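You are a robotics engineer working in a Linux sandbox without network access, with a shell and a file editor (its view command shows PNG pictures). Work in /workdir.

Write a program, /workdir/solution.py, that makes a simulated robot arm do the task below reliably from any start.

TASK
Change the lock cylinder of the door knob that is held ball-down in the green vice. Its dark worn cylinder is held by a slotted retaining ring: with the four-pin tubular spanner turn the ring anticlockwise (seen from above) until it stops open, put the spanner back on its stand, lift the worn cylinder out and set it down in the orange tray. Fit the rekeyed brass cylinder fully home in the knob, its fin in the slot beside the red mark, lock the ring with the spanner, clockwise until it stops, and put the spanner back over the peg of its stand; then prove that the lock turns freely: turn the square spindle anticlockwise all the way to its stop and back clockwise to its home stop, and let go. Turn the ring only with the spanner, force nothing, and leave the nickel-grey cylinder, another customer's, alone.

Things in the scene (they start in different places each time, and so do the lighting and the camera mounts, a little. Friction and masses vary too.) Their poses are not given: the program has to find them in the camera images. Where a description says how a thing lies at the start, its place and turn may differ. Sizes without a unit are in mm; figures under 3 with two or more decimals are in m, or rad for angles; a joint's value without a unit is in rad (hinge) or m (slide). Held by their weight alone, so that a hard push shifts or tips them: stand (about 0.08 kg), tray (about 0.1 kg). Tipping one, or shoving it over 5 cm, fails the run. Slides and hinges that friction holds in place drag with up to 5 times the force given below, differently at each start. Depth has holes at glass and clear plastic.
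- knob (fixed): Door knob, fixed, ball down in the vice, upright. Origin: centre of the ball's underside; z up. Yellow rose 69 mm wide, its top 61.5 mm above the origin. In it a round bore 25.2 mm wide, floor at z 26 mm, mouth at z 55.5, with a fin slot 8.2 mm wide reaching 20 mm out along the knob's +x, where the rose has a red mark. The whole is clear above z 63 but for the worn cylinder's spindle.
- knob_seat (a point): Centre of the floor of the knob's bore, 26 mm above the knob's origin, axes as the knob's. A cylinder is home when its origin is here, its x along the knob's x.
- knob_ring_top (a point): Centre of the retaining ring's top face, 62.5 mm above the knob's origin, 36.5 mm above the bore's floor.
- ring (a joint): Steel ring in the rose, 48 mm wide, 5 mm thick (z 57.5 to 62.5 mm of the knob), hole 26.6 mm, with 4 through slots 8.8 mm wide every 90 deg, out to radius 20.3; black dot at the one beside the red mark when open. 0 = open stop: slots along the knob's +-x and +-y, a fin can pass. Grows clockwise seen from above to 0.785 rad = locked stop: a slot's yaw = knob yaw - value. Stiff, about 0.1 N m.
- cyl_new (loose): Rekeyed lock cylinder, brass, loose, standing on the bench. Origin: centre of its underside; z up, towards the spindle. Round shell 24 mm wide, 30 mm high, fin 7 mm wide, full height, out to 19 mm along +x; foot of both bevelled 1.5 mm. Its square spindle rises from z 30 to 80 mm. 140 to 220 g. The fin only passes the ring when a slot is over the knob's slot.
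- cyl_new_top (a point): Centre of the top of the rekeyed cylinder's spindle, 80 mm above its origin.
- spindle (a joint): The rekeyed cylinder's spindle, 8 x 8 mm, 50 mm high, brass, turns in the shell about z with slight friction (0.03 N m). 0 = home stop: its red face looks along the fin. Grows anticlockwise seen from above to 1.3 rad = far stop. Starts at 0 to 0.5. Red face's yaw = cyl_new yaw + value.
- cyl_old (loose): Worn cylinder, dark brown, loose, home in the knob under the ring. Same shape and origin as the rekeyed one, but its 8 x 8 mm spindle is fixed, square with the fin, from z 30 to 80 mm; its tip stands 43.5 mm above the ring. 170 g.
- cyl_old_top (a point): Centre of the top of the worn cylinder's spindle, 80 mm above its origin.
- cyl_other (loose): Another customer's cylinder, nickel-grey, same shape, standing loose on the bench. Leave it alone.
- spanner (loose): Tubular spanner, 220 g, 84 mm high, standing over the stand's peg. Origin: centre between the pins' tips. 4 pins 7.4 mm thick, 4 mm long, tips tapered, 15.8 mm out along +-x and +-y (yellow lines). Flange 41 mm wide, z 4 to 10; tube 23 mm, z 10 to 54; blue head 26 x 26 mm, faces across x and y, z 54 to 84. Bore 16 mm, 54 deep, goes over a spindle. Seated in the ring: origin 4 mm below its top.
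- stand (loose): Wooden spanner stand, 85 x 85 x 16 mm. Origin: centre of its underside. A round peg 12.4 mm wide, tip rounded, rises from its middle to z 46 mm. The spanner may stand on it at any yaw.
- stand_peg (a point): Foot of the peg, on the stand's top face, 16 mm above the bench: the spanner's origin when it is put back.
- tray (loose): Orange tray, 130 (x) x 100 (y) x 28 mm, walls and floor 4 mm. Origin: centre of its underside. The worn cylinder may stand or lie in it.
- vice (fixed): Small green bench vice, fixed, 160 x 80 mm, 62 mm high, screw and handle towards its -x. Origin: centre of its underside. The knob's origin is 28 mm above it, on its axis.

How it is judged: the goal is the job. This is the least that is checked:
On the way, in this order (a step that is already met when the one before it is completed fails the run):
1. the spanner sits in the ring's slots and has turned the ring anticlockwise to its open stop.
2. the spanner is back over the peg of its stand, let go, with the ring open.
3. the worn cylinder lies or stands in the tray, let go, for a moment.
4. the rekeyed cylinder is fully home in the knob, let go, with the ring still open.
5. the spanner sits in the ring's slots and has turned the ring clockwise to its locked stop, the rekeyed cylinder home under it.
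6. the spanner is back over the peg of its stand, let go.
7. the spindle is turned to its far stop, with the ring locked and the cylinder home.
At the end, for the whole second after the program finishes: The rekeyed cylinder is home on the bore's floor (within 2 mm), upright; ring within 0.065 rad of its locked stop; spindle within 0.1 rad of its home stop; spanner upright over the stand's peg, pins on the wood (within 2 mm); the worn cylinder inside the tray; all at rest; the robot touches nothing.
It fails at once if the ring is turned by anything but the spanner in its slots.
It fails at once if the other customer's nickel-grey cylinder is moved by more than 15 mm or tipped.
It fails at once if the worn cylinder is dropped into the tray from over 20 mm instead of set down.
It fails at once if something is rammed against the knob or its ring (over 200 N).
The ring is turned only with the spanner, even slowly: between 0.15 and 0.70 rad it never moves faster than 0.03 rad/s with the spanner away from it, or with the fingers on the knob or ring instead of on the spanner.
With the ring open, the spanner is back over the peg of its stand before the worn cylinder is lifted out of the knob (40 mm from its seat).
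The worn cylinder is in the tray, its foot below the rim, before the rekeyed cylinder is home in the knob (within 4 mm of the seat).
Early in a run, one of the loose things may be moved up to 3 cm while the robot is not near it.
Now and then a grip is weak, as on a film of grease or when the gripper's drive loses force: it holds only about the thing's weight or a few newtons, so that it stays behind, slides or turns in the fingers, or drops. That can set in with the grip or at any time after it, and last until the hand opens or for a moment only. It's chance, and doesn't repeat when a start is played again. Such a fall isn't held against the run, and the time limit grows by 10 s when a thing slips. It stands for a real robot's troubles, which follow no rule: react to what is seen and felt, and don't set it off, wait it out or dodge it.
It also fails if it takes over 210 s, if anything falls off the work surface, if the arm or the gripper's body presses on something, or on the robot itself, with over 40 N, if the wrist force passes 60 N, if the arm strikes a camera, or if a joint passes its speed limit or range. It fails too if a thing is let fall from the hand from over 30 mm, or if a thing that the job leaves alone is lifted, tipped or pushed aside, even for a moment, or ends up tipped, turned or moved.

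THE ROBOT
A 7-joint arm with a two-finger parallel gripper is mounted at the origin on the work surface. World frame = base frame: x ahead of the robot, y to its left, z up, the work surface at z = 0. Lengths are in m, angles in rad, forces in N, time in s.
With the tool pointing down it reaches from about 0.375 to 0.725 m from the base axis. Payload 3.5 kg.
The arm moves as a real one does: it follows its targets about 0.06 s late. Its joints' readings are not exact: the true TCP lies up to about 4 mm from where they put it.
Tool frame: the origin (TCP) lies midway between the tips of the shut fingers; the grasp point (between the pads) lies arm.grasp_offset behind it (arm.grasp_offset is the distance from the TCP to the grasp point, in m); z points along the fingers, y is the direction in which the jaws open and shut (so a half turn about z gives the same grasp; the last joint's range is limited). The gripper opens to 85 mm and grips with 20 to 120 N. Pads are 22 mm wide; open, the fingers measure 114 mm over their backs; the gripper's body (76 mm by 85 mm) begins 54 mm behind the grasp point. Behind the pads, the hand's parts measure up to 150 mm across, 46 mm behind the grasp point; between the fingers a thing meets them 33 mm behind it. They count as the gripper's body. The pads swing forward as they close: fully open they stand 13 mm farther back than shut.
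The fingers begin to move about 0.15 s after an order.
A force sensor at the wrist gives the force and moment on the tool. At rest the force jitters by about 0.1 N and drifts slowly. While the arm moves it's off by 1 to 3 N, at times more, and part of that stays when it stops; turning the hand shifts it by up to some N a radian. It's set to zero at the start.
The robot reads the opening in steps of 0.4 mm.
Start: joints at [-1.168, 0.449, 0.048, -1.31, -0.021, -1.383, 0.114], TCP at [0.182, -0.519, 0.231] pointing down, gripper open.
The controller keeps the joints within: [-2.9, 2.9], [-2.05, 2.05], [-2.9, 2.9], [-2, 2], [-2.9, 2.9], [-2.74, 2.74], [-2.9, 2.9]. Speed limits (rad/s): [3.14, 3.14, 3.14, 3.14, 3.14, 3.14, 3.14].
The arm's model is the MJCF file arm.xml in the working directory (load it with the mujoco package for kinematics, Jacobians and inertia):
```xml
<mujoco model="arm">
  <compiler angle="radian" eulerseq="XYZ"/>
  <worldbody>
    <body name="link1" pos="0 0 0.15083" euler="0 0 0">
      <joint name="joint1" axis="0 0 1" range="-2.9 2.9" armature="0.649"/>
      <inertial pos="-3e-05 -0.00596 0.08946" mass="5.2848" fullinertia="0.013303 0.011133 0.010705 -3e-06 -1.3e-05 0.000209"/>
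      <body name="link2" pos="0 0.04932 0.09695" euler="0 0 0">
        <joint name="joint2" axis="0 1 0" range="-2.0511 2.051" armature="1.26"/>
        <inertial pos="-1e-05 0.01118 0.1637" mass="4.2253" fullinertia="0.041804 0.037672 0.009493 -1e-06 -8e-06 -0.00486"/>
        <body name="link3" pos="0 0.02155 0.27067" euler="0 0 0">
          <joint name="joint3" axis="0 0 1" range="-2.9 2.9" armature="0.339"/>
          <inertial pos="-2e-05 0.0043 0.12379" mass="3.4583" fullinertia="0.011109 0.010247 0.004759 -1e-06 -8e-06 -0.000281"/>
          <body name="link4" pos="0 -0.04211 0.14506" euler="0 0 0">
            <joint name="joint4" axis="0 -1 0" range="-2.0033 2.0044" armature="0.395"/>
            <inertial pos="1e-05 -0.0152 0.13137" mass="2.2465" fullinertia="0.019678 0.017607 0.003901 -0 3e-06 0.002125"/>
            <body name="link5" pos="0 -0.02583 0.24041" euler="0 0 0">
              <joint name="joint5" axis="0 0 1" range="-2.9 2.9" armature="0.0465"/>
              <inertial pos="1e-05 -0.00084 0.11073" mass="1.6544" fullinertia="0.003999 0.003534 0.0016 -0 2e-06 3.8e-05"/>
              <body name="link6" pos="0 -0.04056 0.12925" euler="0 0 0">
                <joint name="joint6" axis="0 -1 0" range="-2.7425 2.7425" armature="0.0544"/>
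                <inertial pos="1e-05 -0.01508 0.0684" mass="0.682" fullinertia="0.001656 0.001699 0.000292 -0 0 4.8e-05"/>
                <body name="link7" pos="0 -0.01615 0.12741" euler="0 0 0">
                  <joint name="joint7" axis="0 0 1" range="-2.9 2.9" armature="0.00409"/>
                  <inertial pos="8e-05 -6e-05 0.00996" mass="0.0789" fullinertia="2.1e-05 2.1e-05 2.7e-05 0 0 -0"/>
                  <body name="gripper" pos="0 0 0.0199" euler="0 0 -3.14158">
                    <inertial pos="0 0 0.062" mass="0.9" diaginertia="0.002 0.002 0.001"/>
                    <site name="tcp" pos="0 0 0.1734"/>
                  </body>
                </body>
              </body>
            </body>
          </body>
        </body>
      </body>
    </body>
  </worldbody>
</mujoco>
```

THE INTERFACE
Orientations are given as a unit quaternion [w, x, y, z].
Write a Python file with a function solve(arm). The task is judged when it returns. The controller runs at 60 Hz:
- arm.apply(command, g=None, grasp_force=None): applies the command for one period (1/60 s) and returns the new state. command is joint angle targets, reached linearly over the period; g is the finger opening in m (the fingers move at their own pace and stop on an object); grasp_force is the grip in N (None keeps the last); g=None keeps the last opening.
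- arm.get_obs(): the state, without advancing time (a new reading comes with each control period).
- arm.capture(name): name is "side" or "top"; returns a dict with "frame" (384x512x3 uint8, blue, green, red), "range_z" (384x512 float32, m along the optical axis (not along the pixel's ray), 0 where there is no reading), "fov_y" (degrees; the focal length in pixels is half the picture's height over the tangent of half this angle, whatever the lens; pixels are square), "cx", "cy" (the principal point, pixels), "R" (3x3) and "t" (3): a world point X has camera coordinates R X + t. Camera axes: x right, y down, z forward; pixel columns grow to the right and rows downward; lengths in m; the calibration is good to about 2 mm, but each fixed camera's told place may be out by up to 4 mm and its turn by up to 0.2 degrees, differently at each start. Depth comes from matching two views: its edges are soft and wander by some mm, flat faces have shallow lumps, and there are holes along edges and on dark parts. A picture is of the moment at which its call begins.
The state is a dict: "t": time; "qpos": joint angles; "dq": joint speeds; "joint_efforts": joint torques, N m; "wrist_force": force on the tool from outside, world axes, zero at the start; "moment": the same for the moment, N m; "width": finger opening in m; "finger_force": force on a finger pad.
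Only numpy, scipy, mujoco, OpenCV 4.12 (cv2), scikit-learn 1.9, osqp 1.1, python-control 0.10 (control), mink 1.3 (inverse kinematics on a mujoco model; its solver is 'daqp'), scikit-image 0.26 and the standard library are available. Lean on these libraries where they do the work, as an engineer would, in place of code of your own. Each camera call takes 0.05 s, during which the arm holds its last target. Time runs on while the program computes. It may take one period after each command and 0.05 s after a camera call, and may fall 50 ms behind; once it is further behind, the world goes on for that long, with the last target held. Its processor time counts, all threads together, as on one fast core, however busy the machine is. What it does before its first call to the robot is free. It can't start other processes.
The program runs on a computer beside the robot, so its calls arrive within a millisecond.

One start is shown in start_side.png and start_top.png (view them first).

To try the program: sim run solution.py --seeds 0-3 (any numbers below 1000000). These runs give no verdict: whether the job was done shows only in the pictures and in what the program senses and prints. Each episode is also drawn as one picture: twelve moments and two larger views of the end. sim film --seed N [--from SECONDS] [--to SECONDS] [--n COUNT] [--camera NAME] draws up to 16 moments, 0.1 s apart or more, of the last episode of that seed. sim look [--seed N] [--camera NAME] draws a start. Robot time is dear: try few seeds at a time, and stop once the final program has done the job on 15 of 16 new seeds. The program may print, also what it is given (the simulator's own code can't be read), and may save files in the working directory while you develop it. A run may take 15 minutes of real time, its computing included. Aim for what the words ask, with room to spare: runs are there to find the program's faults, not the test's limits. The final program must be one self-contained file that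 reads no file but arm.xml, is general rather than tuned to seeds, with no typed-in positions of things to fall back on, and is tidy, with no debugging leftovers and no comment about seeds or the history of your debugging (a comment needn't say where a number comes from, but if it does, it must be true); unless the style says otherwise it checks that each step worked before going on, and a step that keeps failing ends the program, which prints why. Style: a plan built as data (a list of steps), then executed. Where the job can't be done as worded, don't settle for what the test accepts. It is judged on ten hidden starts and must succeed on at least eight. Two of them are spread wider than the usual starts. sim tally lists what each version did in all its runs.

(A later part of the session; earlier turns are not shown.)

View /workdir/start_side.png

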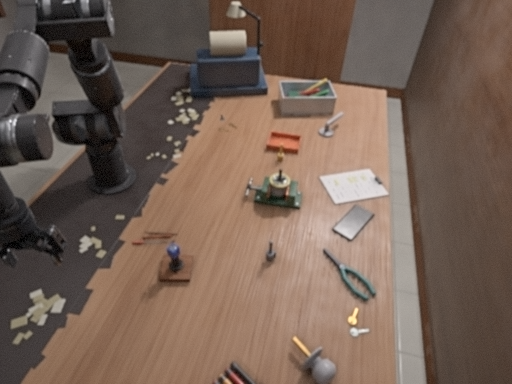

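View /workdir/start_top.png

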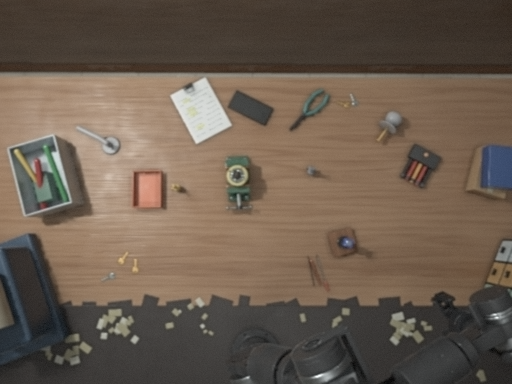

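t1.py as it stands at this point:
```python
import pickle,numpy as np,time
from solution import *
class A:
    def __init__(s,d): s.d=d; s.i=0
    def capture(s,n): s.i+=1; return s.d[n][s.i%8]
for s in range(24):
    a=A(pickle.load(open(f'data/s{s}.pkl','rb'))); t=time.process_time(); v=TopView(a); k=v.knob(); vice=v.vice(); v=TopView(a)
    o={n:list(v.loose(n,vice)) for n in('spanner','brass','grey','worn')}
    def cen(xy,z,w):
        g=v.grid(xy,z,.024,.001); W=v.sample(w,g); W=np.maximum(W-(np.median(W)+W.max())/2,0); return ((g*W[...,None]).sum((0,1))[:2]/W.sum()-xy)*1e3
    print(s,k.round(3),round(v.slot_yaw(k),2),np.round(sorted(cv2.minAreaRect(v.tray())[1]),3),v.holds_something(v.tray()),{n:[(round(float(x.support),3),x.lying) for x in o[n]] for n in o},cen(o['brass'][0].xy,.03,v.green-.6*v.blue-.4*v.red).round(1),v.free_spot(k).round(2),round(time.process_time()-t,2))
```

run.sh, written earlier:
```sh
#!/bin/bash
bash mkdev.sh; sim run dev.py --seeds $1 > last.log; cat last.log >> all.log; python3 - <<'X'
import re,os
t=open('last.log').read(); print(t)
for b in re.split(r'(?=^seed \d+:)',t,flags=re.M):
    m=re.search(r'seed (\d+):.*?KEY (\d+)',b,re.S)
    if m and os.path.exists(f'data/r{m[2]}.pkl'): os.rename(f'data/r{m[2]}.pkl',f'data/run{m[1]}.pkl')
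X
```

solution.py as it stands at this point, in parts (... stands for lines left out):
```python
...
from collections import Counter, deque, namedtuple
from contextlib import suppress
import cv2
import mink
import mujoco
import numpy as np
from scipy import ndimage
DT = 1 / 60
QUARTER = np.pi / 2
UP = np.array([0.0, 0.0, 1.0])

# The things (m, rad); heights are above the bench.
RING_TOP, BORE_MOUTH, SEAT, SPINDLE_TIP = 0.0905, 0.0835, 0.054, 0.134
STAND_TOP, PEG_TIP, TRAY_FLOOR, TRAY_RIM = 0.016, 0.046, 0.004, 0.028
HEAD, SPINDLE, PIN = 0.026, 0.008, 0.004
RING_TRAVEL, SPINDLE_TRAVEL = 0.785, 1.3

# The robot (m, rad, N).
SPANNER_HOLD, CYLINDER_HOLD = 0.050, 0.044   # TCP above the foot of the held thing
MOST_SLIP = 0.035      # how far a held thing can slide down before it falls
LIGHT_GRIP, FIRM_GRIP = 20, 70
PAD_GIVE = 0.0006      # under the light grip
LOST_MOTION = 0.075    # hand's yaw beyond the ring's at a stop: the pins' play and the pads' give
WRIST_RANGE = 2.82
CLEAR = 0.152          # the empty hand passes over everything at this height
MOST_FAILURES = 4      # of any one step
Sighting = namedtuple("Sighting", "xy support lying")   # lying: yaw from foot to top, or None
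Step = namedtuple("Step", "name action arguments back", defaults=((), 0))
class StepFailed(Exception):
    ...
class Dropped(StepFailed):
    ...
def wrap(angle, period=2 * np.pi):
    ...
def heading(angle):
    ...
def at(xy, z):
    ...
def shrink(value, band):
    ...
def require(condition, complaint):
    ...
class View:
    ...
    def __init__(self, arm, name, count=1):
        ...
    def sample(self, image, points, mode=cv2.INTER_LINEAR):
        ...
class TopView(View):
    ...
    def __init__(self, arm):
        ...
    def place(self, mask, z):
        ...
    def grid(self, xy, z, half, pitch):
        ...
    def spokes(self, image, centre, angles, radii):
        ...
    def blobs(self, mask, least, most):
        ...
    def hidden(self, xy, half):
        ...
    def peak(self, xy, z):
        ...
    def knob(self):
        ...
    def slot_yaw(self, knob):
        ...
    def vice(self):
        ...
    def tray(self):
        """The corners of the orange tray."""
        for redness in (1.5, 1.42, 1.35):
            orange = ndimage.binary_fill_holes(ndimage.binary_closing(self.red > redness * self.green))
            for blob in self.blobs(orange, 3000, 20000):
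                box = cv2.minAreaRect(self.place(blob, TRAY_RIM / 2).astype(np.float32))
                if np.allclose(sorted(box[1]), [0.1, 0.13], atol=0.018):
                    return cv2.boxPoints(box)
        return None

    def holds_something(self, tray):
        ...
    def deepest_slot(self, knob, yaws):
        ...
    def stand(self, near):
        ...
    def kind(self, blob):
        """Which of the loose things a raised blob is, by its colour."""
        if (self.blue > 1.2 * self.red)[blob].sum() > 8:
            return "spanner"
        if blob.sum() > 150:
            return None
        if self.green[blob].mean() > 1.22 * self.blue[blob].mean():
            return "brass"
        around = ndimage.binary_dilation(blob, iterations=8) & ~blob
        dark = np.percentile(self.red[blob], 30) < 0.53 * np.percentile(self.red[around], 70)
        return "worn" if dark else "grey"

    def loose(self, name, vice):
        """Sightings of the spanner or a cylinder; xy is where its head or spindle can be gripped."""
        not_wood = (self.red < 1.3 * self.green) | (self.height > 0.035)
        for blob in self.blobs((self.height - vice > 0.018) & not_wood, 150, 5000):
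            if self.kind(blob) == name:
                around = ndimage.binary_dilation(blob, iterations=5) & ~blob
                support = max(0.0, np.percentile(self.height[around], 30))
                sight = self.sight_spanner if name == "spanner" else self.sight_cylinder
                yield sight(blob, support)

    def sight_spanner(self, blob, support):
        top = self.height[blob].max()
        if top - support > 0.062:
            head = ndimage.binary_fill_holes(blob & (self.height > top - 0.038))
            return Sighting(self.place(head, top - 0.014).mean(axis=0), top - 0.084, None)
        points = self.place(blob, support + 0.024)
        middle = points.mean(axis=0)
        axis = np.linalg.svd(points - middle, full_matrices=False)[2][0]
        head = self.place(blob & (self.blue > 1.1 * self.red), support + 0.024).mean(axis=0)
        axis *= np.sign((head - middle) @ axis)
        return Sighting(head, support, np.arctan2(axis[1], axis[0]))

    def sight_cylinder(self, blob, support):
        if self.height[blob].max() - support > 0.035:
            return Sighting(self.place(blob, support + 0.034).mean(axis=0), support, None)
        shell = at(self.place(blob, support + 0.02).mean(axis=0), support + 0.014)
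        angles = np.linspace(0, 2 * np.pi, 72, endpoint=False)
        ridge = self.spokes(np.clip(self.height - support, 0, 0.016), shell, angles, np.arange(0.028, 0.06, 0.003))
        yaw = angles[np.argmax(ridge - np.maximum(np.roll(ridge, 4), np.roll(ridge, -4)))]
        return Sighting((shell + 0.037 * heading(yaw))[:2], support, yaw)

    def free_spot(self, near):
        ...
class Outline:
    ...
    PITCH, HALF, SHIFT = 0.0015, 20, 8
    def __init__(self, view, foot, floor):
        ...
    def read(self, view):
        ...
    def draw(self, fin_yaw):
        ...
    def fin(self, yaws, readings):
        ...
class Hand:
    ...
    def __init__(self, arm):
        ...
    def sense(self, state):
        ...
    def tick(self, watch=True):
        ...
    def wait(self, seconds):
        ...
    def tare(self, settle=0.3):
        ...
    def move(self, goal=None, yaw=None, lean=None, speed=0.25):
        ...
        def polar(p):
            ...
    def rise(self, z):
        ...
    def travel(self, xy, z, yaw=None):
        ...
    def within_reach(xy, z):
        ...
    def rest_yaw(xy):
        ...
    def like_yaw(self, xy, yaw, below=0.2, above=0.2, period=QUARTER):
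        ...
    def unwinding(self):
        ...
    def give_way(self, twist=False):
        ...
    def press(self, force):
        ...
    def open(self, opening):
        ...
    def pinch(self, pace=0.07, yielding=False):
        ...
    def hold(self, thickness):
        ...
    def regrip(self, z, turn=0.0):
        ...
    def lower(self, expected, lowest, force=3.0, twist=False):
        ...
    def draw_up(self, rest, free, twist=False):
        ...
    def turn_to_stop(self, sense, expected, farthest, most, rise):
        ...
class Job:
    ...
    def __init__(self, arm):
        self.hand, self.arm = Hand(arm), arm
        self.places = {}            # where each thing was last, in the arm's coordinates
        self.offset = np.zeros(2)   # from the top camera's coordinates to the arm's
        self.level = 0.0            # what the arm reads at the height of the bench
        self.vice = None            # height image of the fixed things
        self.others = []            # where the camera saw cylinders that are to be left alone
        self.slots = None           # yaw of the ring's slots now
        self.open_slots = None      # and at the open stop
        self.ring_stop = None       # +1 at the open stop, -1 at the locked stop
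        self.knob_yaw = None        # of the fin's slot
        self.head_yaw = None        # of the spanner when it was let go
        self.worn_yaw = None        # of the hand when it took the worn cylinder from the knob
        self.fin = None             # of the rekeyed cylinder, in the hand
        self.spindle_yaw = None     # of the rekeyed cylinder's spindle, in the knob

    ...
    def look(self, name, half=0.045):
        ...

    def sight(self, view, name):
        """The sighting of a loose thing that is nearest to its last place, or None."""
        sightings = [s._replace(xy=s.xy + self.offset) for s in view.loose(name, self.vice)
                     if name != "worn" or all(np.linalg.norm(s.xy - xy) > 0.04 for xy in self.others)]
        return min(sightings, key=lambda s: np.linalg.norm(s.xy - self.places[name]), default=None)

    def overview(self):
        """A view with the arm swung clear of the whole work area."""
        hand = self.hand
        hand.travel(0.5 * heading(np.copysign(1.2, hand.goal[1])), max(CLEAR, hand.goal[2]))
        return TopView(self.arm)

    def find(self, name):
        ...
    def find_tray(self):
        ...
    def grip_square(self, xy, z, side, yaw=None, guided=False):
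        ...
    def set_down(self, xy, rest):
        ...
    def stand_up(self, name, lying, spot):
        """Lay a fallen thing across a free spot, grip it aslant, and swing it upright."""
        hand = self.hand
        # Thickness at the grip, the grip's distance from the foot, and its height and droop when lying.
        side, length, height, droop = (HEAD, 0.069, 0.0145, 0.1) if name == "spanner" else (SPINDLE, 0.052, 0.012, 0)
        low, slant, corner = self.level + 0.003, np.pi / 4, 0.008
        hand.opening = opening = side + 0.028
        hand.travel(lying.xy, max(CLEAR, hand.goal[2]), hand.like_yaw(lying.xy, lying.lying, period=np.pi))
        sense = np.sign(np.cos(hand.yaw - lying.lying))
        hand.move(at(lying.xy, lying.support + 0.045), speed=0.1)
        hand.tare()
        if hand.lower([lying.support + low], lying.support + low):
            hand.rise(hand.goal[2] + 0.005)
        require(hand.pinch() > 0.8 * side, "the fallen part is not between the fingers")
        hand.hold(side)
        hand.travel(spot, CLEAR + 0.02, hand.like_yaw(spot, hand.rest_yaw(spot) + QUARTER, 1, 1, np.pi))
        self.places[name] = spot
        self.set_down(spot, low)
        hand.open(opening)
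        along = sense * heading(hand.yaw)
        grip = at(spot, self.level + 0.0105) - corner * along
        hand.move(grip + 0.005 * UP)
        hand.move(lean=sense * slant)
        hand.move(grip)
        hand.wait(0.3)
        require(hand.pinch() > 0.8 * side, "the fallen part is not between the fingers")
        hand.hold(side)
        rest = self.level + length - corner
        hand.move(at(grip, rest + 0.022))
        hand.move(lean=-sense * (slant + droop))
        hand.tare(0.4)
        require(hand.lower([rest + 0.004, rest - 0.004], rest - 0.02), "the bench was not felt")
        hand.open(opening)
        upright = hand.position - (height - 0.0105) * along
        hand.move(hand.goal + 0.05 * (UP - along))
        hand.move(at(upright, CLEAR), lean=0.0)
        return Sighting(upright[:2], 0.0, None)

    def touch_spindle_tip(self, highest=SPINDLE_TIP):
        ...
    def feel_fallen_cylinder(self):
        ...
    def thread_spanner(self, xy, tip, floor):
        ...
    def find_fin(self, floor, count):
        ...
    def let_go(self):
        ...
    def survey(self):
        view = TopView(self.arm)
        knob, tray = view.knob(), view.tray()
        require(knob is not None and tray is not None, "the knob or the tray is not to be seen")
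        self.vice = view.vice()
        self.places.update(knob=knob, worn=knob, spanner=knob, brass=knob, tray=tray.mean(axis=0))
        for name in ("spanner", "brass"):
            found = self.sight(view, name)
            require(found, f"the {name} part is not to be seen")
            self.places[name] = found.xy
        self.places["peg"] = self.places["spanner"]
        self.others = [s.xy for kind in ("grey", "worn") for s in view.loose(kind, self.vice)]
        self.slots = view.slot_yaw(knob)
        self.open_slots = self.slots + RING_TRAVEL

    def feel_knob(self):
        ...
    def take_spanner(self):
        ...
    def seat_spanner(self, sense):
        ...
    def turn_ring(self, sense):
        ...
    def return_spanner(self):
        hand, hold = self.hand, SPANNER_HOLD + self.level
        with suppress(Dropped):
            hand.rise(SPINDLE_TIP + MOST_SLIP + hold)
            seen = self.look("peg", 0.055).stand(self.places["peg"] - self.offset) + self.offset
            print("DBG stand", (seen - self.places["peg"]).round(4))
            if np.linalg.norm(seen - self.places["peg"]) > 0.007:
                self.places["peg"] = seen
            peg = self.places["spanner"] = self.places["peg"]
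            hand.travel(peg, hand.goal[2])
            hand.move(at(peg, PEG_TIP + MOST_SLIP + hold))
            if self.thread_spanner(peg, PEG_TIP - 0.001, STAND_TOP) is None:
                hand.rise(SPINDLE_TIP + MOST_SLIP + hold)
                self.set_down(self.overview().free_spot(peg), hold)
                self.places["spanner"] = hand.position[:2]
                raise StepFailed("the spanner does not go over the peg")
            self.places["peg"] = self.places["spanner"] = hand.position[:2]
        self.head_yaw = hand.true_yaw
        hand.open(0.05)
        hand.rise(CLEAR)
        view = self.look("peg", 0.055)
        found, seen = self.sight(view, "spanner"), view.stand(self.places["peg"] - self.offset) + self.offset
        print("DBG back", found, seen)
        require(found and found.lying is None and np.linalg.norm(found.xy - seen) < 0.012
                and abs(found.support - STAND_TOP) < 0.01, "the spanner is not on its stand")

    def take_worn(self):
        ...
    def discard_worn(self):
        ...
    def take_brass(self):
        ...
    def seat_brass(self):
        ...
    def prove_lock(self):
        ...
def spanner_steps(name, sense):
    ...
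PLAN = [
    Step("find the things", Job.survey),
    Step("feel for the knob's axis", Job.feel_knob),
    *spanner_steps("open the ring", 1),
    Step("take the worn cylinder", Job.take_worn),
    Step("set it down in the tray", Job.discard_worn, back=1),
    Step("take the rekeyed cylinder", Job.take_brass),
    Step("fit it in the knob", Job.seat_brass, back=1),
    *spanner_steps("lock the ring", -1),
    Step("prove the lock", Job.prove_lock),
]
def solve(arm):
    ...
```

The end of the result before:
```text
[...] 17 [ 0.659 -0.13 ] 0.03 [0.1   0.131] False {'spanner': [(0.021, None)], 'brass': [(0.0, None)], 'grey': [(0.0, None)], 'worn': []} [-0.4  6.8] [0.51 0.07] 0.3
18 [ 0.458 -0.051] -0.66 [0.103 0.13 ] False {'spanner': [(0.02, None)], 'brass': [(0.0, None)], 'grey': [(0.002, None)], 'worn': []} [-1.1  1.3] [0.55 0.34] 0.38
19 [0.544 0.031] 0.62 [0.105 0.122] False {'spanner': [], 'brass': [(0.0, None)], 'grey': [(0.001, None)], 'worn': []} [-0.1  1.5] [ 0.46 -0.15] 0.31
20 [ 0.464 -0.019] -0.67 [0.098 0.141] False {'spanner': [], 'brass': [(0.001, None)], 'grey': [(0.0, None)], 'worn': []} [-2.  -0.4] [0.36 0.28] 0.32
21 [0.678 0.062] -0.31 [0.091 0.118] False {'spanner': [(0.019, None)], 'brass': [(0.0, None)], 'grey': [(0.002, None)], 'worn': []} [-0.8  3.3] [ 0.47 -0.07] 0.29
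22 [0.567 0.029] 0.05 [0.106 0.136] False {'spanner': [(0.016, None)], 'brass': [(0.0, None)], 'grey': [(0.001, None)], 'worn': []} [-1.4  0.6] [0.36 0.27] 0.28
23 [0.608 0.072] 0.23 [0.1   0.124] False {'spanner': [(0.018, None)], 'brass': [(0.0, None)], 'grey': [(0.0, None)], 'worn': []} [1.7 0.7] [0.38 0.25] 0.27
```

```bash
cd /workdir; python3 - <<'E'
s=open('solution.py').read()
def rep(a,b):
    global s
    assert s.count(a)==1,a
    s=s.replace(a,b)
rep("(1.5, 1.42, 1.35)","(1.42, 1.5, 1.35, 1.3)")
rep("(self.blue > 1.2 * self.red)[blob].sum() > 8","(self.blue > self.red + 10)[blob].sum() > 8")
rep('''                sight = self.sight_spanner if name == "spanner" else self.sight_cylinder
                yield sight(blob, support)
''','''                if name == "spanner":
                    yield self.sight_spanner(blob, support)
                else:
                    yield self.sight_cylinder(blob, support, name)

    def tint_centre(self, name, blob, z):
        """A blob's place, refined by its colour, whose edges are truer than those of the depth."""
        xy = self.place(blob, z).mean(axis=0)
        for _ in range(2):
            grid = self.grid(xy, z, 0.024, 0.001)
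            tint = self.sample(self.colour, grid) @ TINTS[name]
            weight = np.clip((tint - np.median(tint)) / (tint.max() - np.median(tint) + 1e-6) - 0.4, 1e-9, 0.3)
            xy = np.average(grid[..., :2].reshape(-1, 2), axis=0, weights=weight.ravel())
        return xy
''')
rep("self.place(head, top - 0.014).mean(axis=0), top - 0.084, None","self.tint_centre(\"spanner\", head, top - 0.008), top - 0.086, None")
rep("head = self.place(blob & (self.blue > 1.1 * self.red), support + 0.024).mean(axis=0)","head = self.tint_centre(\"spanner\", blob & (self.blue > self.red + 10), support + 0.024)")
rep("def sight_cylinder(self, blob, support):","def sight_cylinder(self, blob, support, name):")
rep("self.place(blob, support + 0.034).mean(axis=0)","self.tint_centre(name, blob, support + 0.032)")
rep("self.place(blob, support + 0.02).mean(axis=0), support + 0.014","self.place(blob, support + 0.02).mean(axis=0), support + 0.014")
rep("Sighting((shell + 0.037 * heading(yaw))[:2], support, yaw)","Sighting(self.tint_centre(name, blob, support + 0.018) + 0.041 * heading(yaw)[:2], support, yaw)")
rep("(SPINDLE, 0.052, 0.012, 0)","(SPINDLE, 0.058, 0.012, 0)")
rep("RING_TRAVEL, SPINDLE_TRAVEL = 0.785, 1.3\n",'''RING_TRAVEL, SPINDLE_TRAVEL = 0.785, 1.3
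# Weights of blue, green and red that make each thing stand out from the wooden bench.
TINTS = {"spanner": (1, 0, -0.8), "brass": (-0.6, 1, -0.4), "worn": (0.9, 0, -1), "grey": (1, 0, -0.8)}
''')
rep('''        self.vice = None ''','''        self.peg_shift = 0.0        # from the stand's centre in the depth image to its peg
        self.vice = None ''')
rep('''        self.places["peg"] = self.places["spanner"]
        self.others''','''        peg = self.places["peg"] = self.places["spanner"]
        self.peg_shift = peg - view.stand(peg)
        self.others''')
rep('''    def overview(self):''','''    def sight_peg(self, view):
        return view.stand(self.places["peg"] - self.offset) + self.peg_shift + self.offset

    def overview(self):''')
rep('''self.look("peg", 0.055).stand(self.places["peg"] - self.offset) + self.offset''','''self.sight_peg(self.look("peg", 0.055))''')
rep('''self.sight(view, "spanner"), view.stand(self.places["peg"] - self.offset) + self.offset''','''self.sight(view, "spanner"), self.sight_peg(view)''')
open('solution.py','w').write(s)
E
sed -i "s/cen(o\['brass'\].*round(1),v.free/(1e3*(v.stand(o['spanner'][0].xy)-o['spanner'][0].xy)).round(),v.free/" t1.py; python3 t1.py | cut -d' ' -f1,4- ; time bash run.sh 2-5
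```

```text
0 -0.077] 0.22 [0.113 0.139] False {'spanner': [(0.016, None)], 'brass': [(0.001, None)], 'grey': [(0.001, None)], 'worn': []} [ 2. -6.] [0.5  0.14] 0.26
1 -0.049] 0.75 [0.107 0.134] False {'spanner': [(0.014, None)], 'brass': [(0.0, None)], 'grey': [(0.0, None)], 'worn': []} [4. 2.] [0.47 0.11] 0.27
2 -0.078] 0.78 [0.111 0.135] False {'spanner': [(0.017, None)], 'brass': [(0.0, None)], 'grey': [(0.0, None)], 'worn': []} [ 2. -3.] [0.63 0.09] 0.25
3 -0.035] 0.36 [0.116 0.135] False {'spanner': [(0.018, None)], 'brass': [(0.0, None)], 'grey': [(0.001, None)], 'worn': []} [1. 1.] [0.45 0.15] 0.24
4 -0.01 ] -0.11 [0.109 0.134] False {'spanner': [(0.017, None)], 'brass': [(0.0, None)], 'grey': [(0.0, None)], 'worn': []} [1. 2.] [0.64 0.15] 0.26
5 -0.45 [0.106 0.132] False {'spanner': [(0.015, None)], 'brass': [(0.001, None)], 'grey': [(0.0, None)], 'worn': []} [ 3. -5.] [ 0.32 -0.32] 0.26
6 ] -0.34 [0.108 0.137] False {'spanner': [(0.017, None)], 'brass': [(0.001, None)], 'grey': [(0.001, None)], 'worn': []} [ 1. -5.] [0.31 0.33] 0.26
7 -0.29 [0.113 0.137] False {'spanner': [(0.018, None)], 'brass': [(0.0, None)], 'grey': [(0.001, None)], 'worn': []} [0. 1.] [ 0.34 -0.3 ] 0.25
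8 ] 0.47 [0.11  0.136] False {'spanner': [(0.017, None)], 'brass': [(0.0, None)], 'grey': [(0.0, None)], 'worn': []} [4. 3.] [0.42 0.22] 0.18
9 0.54 [0.107 0.136] False {'spanner': [(0.015, None)], 'brass': [(0.0, None)], 'grey': [(0.0, None)], 'worn': []} [-1. -5.] [ 0.59 -0.08] 0.17
10 -0.048] -0.26 [0.107 0.14 ] False {'spanner': [(0.017, None)], 'brass': [(0.0, None)], 'grey': [(0.0, None)], 'worn': []} [3. 0.] [0.45 0.17] 0.17
11 -0.117] -0.37 [0.111 0.138] False {'spanner': [(0.016, None)], 'brass': [(0.001, None)], 'grey': [(0.002, None)], 'worn': []} [0. 1.] [ 0.37 -0.3 ] 0.18
12 -0.13 [0.112 0.134] False {'spanner': [(0.016, None)], 'brass': [(0.0, None)], 'grey': [(0.0, None)], 'worn': []} [ 2. -2.] [ 0.6  -0.27] 0.18
13 -0.058] 0.74 [0.103 0.125] False {'spanner': [(0.016, None)], 'brass': [(0.0, None)], 'grey': [(0.001, None)], 'worn': []} [-1. -4.] [ 0.3  -0.34] 0.29
14 -0.5 [0.107 0.141] False {'spanner': [(0.016, None)], 'brass': [(0.0, None)], 'grey': [(0.001, None)], 'worn': []} [1. 1.] [0.5  0.42] 0.24
15 ] -0.39 [0.107 0.126] False {'spanner': [(0.014, None)], 'brass': [(0.001, None)], 'grey': [(0.002, None)], 'worn': []} [3. 1.] [0.29 0.36] 0.25
16 -0.13 [0.108 0.134] False {'spanner': [(0.015, None)], 'brass': [(0.0, None)], 'grey': [(0.0, None)], 'worn': []} [ 1. -2.] [ 0.44 -0.11] 0.28
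17 -0.13 ] 0.03 [0.107 0.136] False {'spanner': [(0.019, None)], 'brass': [(0.0, None)], 'grey': [(0.0, None)], 'worn': []} [ 1. -1.] [0.51 0.07] 0.25
18 -0.051] -0.66 [0.107 0.134] False {'spanner': [(0.018, None)], 'brass': [(0.0, None)], 'grey': [(0.002, None)], 'worn': []} [3. 3.] [0.55 0.34] 0.26
19 0.62 [0.111 0.132] False {'spanner': [(0.017, None)], 'brass': [(0.0, None)], 'grey': [(0.001, None)], 'worn': []} [-1.  3.] [ 0.46 -0.15] 0.23
20 -0.019] -0.67 [0.108 0.146] False {'spanner': [(0.017, None)], 'brass': [(0.001, None)], 'grey': [(0.0, None)], 'worn': []} [ 4. -2.] [0.36 0.28] 0.18
21 -0.31 [0.102 0.135] False {'spanner': [(0.017, None)], 'brass': [(0.0, None)], 'grey': [(0.002, None)], 'worn': []} [ 1. -9.] [ 0.47 -0.07] 0.17
22 0.05 [0.114 0.142] False {'spanner': [(0.014, None)], 'brass': [(0.0, None)], 'grey': [(0.001, None)], 'worn': []} [ 3. -1.] [0.36 0.27] 0.22
23 0.23 [0.11  0.136] False {'spanner': [(0.016, None)], 'brass': [(0.0, None)], 'grey': [(0.0, None)], 'worn': []} [ 2. -2.] [0.38 0.25] 0.21
seed 2: stopped at 126.94 s: the program stopped with an error, or used up its computing time (126.94 s, 0.06 s of it while the program computed)
  peaks (forces smoothed over 0.04 s; joint_speed as a share of its limit): {'wrist_N': 12.03, 'joint_speed': 0.77}
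  printed:
    Traceback (most recent call last):
      File "/workdir/dev.py", line 1090, in solve
        print('KEY',key,'end',L[-1,0]); pickle.dump((L,CAPS),open(f'data/r{key}.pkl','wb'))
                                        ~~~~~~~~~~~^^^^^^^^^^^^^^^^^^^^^^^^^^^^^^^^^^^^^^^^
    OSError: [Errno 27] File too large
       0.0 s  find the things
       0.0 s  feel for the knob's axis
    DBG ends [-0.0013 -0.0033] 0.008366
    DBG ends [ 0.     -0.0014] 0.008366
    DBG offset [-0.0023 -0.0007] 0.0003
      12.9 s  take the spanner
    DBG Sighting(xy=array([ 0.57556431, -0.23844148]), support=np.float64(0.016880173012502067), lying=None) [ 0.57540318 -0.23822677]
    DBG pinch -0.012 0.0348
    DBG pinch -2.141 0.0264
    DBG pinch -0.57 0.0264
      23.6 s  seat the spanner in the ring
    DBG thread 0.0001 [ 0. -0.]
    DBG seated 0.004 0.055 [-0.0003 -0.0003]
      29.8 s  open the ring
    DBG stop 0.804 -0.037
      34.1 s  put the spanner back
    DBG stand [-0.003  0.002]
    DBG thread 0.0 [0.0001 0.0001]
    DBG back Sighting(xy=array([ 0.57393796, -0.23560997]), support=np.float64(0.015263229687863283), lying=None) [ 0.5716168  -0.23538195]
      44.3 s  take the worn cylinder
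    DBG pinch -0.049 0.0084
      49.3 s  set it down in the tray
    DBG oldfin 3.092 -0.035
      61.3 s  take the rekeyed cylinder
    DBG Sighting(xy=array([0.53609855, 0.26006285]), support=np.float64(0.0010310541814582733), lying=None)
    DBG pinch 2.656 0.0087
    DBG pinch 1.085 0.0087
    DBG fin 2.583 -0.559 0.0001 0.006707
      75.7 s  fit it in the knob
    DBG insert 0 0.0001 -0.066 [ 0.     -0.0001]
    DBG proud -0.0
      85.8 s  take the spanner
    DBG Sighting(xy=array([ 0.57419478, -0.23464957]), support=np.float64(0.015219348473272235), lying=None) [ 0.5756168  -0.23838195]
    DBG pinch -0.258 0.0264
    DBG pinch -1.829 0.0264
      93.9 s  seat the spanner in the ring
    DBG thread 0.0003 [ 0.     -0.0001]
    DBG seated 0.0039 -0.056 [ 0.0004 -0.0007]
     100.2 s  lock the ring
    DBG stop 0.804 -0.017
     104.4 s  put the spanner back
    DBG stand [-0.003  0.002]
    DBG thread 0.0001 [0.0001 0.0001]
    DBG back Sighting(xy=array([ 0.57337097, -0.23435429]), support=np.float64(0.015415637654590253), lying=None) [ 0.57268702 -0.23528866]
     114.6 s  prove the lock
    DBG pinch 0.444 0.0084
    DBG proof 0.807 1.556
     126.9 s  done
    WEAK 11.3-11.7 force 0.0 of 20
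    WEAK 84.3-84.5 force 0.0 of 20
    KEY 505993 end 126.9417
seed 3: stopped at 69.40 s: the program stopped with an error, or used up its computing time (69.4 s)
  peaks (forces smoothed over 0.04 s; joint_speed as a share of its limit): {'wrist_N': 11.54, 'joint_speed': 0.69}
  printed:
    Traceback (most recent call last):
      File "/workdir/dev.py", line 1090, in solve
        print('KEY',key,'end',L[-1,0]); pickle.dump((L,CAPS),open(f'data/r{key}.pkl','wb'))
                                        ~~~~~~~~~~~^^^^^^^^^^^^^^^^^^^^^^^^^^^^^^^^^^^^^^^^
    OSError: [Errno 27] File too large
       0.0 s  find the things
       0.0 s  feel for the knob's axis
    DBG ends [ 0.001  -0.0006] 0.008366
    DBG ends [0.0037 0.0016] 0.008366
    DBG offset [0.0013 0.0023] 0.0003
      14.4 s  take the spanner
    DBG Sighting(xy=array([0.55145532, 0.32619786]), support=np.float64(0.01765523711222594), lying=None) [0.55143744 0.325943  ]
    DBG pinch -0.427 0.0359
    DBG pinch 0.36 0.0264
    DBG pinch 1.931 0.0264
      24.6 s  seat the spanner in the ring
    DBG thread 0.0001 [0. 0.]
    DBG seated 0.004 0.028 [-0.0004 -0.0001]
      31.5 s  open the ring
    DBG stop 0.832 -0.046
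      35.8 s  put the spanner back
    DBG stand [-0.001 -0.004]
    DBG thread 0.0 [ 0.0001 -0.0001]
    DBG back Sighting(xy=array([0.55167042, 0.32342099]), support=np.float64(0.019429478381795248), lying=None) [0.55051539 0.32313067]
      45.7 s  take the worn cylinder
    DBG pinch 1.098 0.0084
      50.6 s  set it down in the tray
    DBG oldfin 4.24 0.14
      61.0 s  failed: the worn cylinder is not in the tray
      62.2 s  take the worn cylinder
      65.1 s  failed: the worn part is not to be seen
      65.9 s  take the worn cylinder
      66.5 s  failed: the worn part is not to be seen
      67.2 s  take the worn cylinder
      67.8 s  failed: the worn part is not to be seen
      68.3 s  take the worn cylinder
      68.9 s  failed: the worn part is not to be seen
    Giving up: 'take the worn cylinder' failed 4 times, the last because the worn part is not to be seen.
    WEAK 12.8-13.2 force 0.0 of 20
    KEY 030028 end 69.4
seed 4: stopped at 70.28 s: the program stopped with an error, or used up its computing time (70.28 s, 0.08 s of it while the program computed)
  peaks (forces smoothed over 0.04 s; joint_speed as a share of its limit): {'wrist_N': 14.02, 'joint_speed': 0.75}
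  printed:
    Traceback (most recent call last):
      File "/workdir/dev.py", line 1090, in solve
        print('KEY',key,'end',L[-1,0]); pickle.dump((L,CAPS),open(f'data/r{key}.pkl','wb'))
                                        ~~~~~~~~~~~^^^^^^^^^^^^^^^^^^^^^^^^^^^^^^^^^^^^^^^^
    OSError: [Errno 27] File too large
       0.0 s  find the things
       0.0 s  feel for the knob's axis
    DBG ends [0.0073 0.0055] 0.008366
    DBG ends [-0.0013 -0.003 ] 0.008366
    DBG offset [0.0063 0.0024] 0.0003
      13.6 s  take the spanner
    DBG Sighting(xy=array([0.45348766, 0.34845699]), support=np.float64(0.018142175460882218), lying=None) [0.45352602 0.34871626]
    DBG pinch 0.687 0.0348
    DBG pinch 1.701 0.0264
    DBG pinch 0.13 0.0264
      24.0 s  seat the spanner in the ring
    DBG thread 0.0001 [0.     0.0002]
    DBG seated 0.0038 0.117 [ 0.0002 -0.0004]
      30.6 s  open the ring
    DBG stop 0.744 0.014
      35.1 s  put the spanner back
    DBG stand [ 0.002 -0.007]
    DBG thread 0.0261 [0. 0.]
    DBG thread 0.0002 [0.0007 0.004 ]
    DBG back Sighting(xy=array([0.45838888, 0.3384988 ]), support=np.float64(0.01595112282812912), lying=None) [0.45718824 0.34047333]
      45.9 s  take the worn cylinder
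    DBG pinch 0.7 0.0084
      50.7 s  set it down in the tray
    DBG oldfin 3.842 -0.07
      62.0 s  failed: the worn cylinder is not in the tray
      63.2 s  take the worn cylinder
      66.0 s  failed: the worn part is not to be seen
      66.8 s  take the worn cylinder
      67.4 s  failed: the worn part is not to be seen
      68.0 s  take the worn cylinder
      68.7 s  failed: the worn part is not to be seen
      69.2 s  take the worn cylinder
      69.8 s  failed: the worn part is not to be seen
    Giving up: 'take the worn cylinder' failed 4 times, the last because the worn part is not to be seen.
    WEAK 12.0-12.4 force 0.0 of 20
    KEY 342546 end 70.2833
seed 5: stopped at 129.54 s: the program stopped with an error, or used up its computing time (129.54 s, 0.12 s of it while the program computed)
  peaks (forces smoothed over 0.04 s; joint_speed as a share of its limit): {'wrist_N': 11.3, 'joint_speed': 0.78}
  printed:
    Traceback (most recent call last):
      File "/workdir/dev.py", line 1090, in solve
        print('KEY',key,'end',L[-1,0]); pickle.dump((L,CAPS),open(f'data/r{key}.pkl','wb'))
                                        ~~~~~~~~~~~^^^^^^^^^^^^^^^^^^^^^^^^^^^^^^^^^^^^^^^^
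    OSError: [Errno 27] File too large
       0.0 s  find the things
       0.0 s  feel for the knob's axis
    DBG ends [0.0044 0.0026] 0.009072
    DBG ends [-0.0003 -0.0014] 0.008719000000000001
    DBG offset [0.0036 0.0004] 0.0003
      13.6 s  take the spanner
    DBG Sighting(xy=array([ 0.52800578, -0.25787168]), support=np.float64(0.015564625927539363), lying=None) [ 0.52809972 -0.25844969]
    DBG pinch 0.337 0.0345
    DBG pinch -0.72 0.0348
    DBG pinch 1.401 0.0264
    DBG pinch -0.17 0.0264
      26.3 s  seat the spanner in the ring
    DBG thread 0.0002 [0.     0.0001]
    DBG seated 0.0039 -0.022 [-0.0002 -0.0001]
      33.1 s  open the ring
    DBG stop 0.882 -0.234
      36.4 s  put the spanner back
    DBG stand [-0.003  0.003]
    DBG thread 0.0001 [0. 0.]
    DBG back Sighting(xy=array([ 0.52549404, -0.25313856]), support=np.float64(0.015993488845520917), lying=None) [ 0.52505398 -0.25386008]
      44.9 s  take the worn cylinder
    DBG pinch 0.103 0.0084
      52.7 s  set it down in the tray
    DBG oldfin 3.245 0.14
      64.0 s  take the rekeyed cylinder
    DBG Sighting(xy=array([ 0.55188836, -0.11808197]), support=np.float64(0.00012516413312134477), lying=None)
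    DBG pinch 1.352 0.0087
    DBG pinch -0.219 0.0087
    DBG fin 6.248 -0.035 -0.0001 0.006707
      81.7 s  fit it in the knob
    DBG insert 0 -0.0001 0.0 [ 0.     -0.0002]
    DBG proud -0.0
      90.2 s  take the spanner
    DBG Sighting(xy=array([ 0.52570317, -0.25354695]), support=np.float64(0.013138068433020636), lying=None) [ 0.52805398 -0.25786008]
    DBG pinch 1.218 0.0264
    DBG pinch -0.352 0.0264
      98.6 s  seat the spanner in the ring
    DBG thread 0.0002 [0.0001 0.    ]
    DBG seated 0.004 -0.063 [ 0.     -0.0004]
     105.2 s  lock the ring
    DBG stop 0.796 -0.043
     109.6 s  put the spanner back
    DBG stand [-0.003  0.004]
    DBG thread 0.0001 [0.0001 0.0001]
    DBG back Sighting(xy=array([ 0.52521602, -0.25274837]), support=np.float64(0.014940060843367062), lying=None) [ 0.52515065 -0.25376997]
     118.1 s  prove the lock
    DBG pinch 0.138 0.0084
    DBG proof 1.265 1.546
     129.5 s  done
    WEAK 12.0-12.4 force 0.0 of 20
    WEAK 88.7-89.0 force 0.0 of 20
    KEY 619386 end 129.5417
seed 2 drawn, picture: /workdir/pics/film_32_2.png
seed 3 drawn, picture: /workdir/pics/film_32_3.png
seed 4 drawn, picture: /workdir/pics/film_32_4.png
seed 5 drawn, picture: /workdir/pics/film_32_5.png
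4 run


real	6m6.569s
user	0m0.071s
sys	0m0.021s
```

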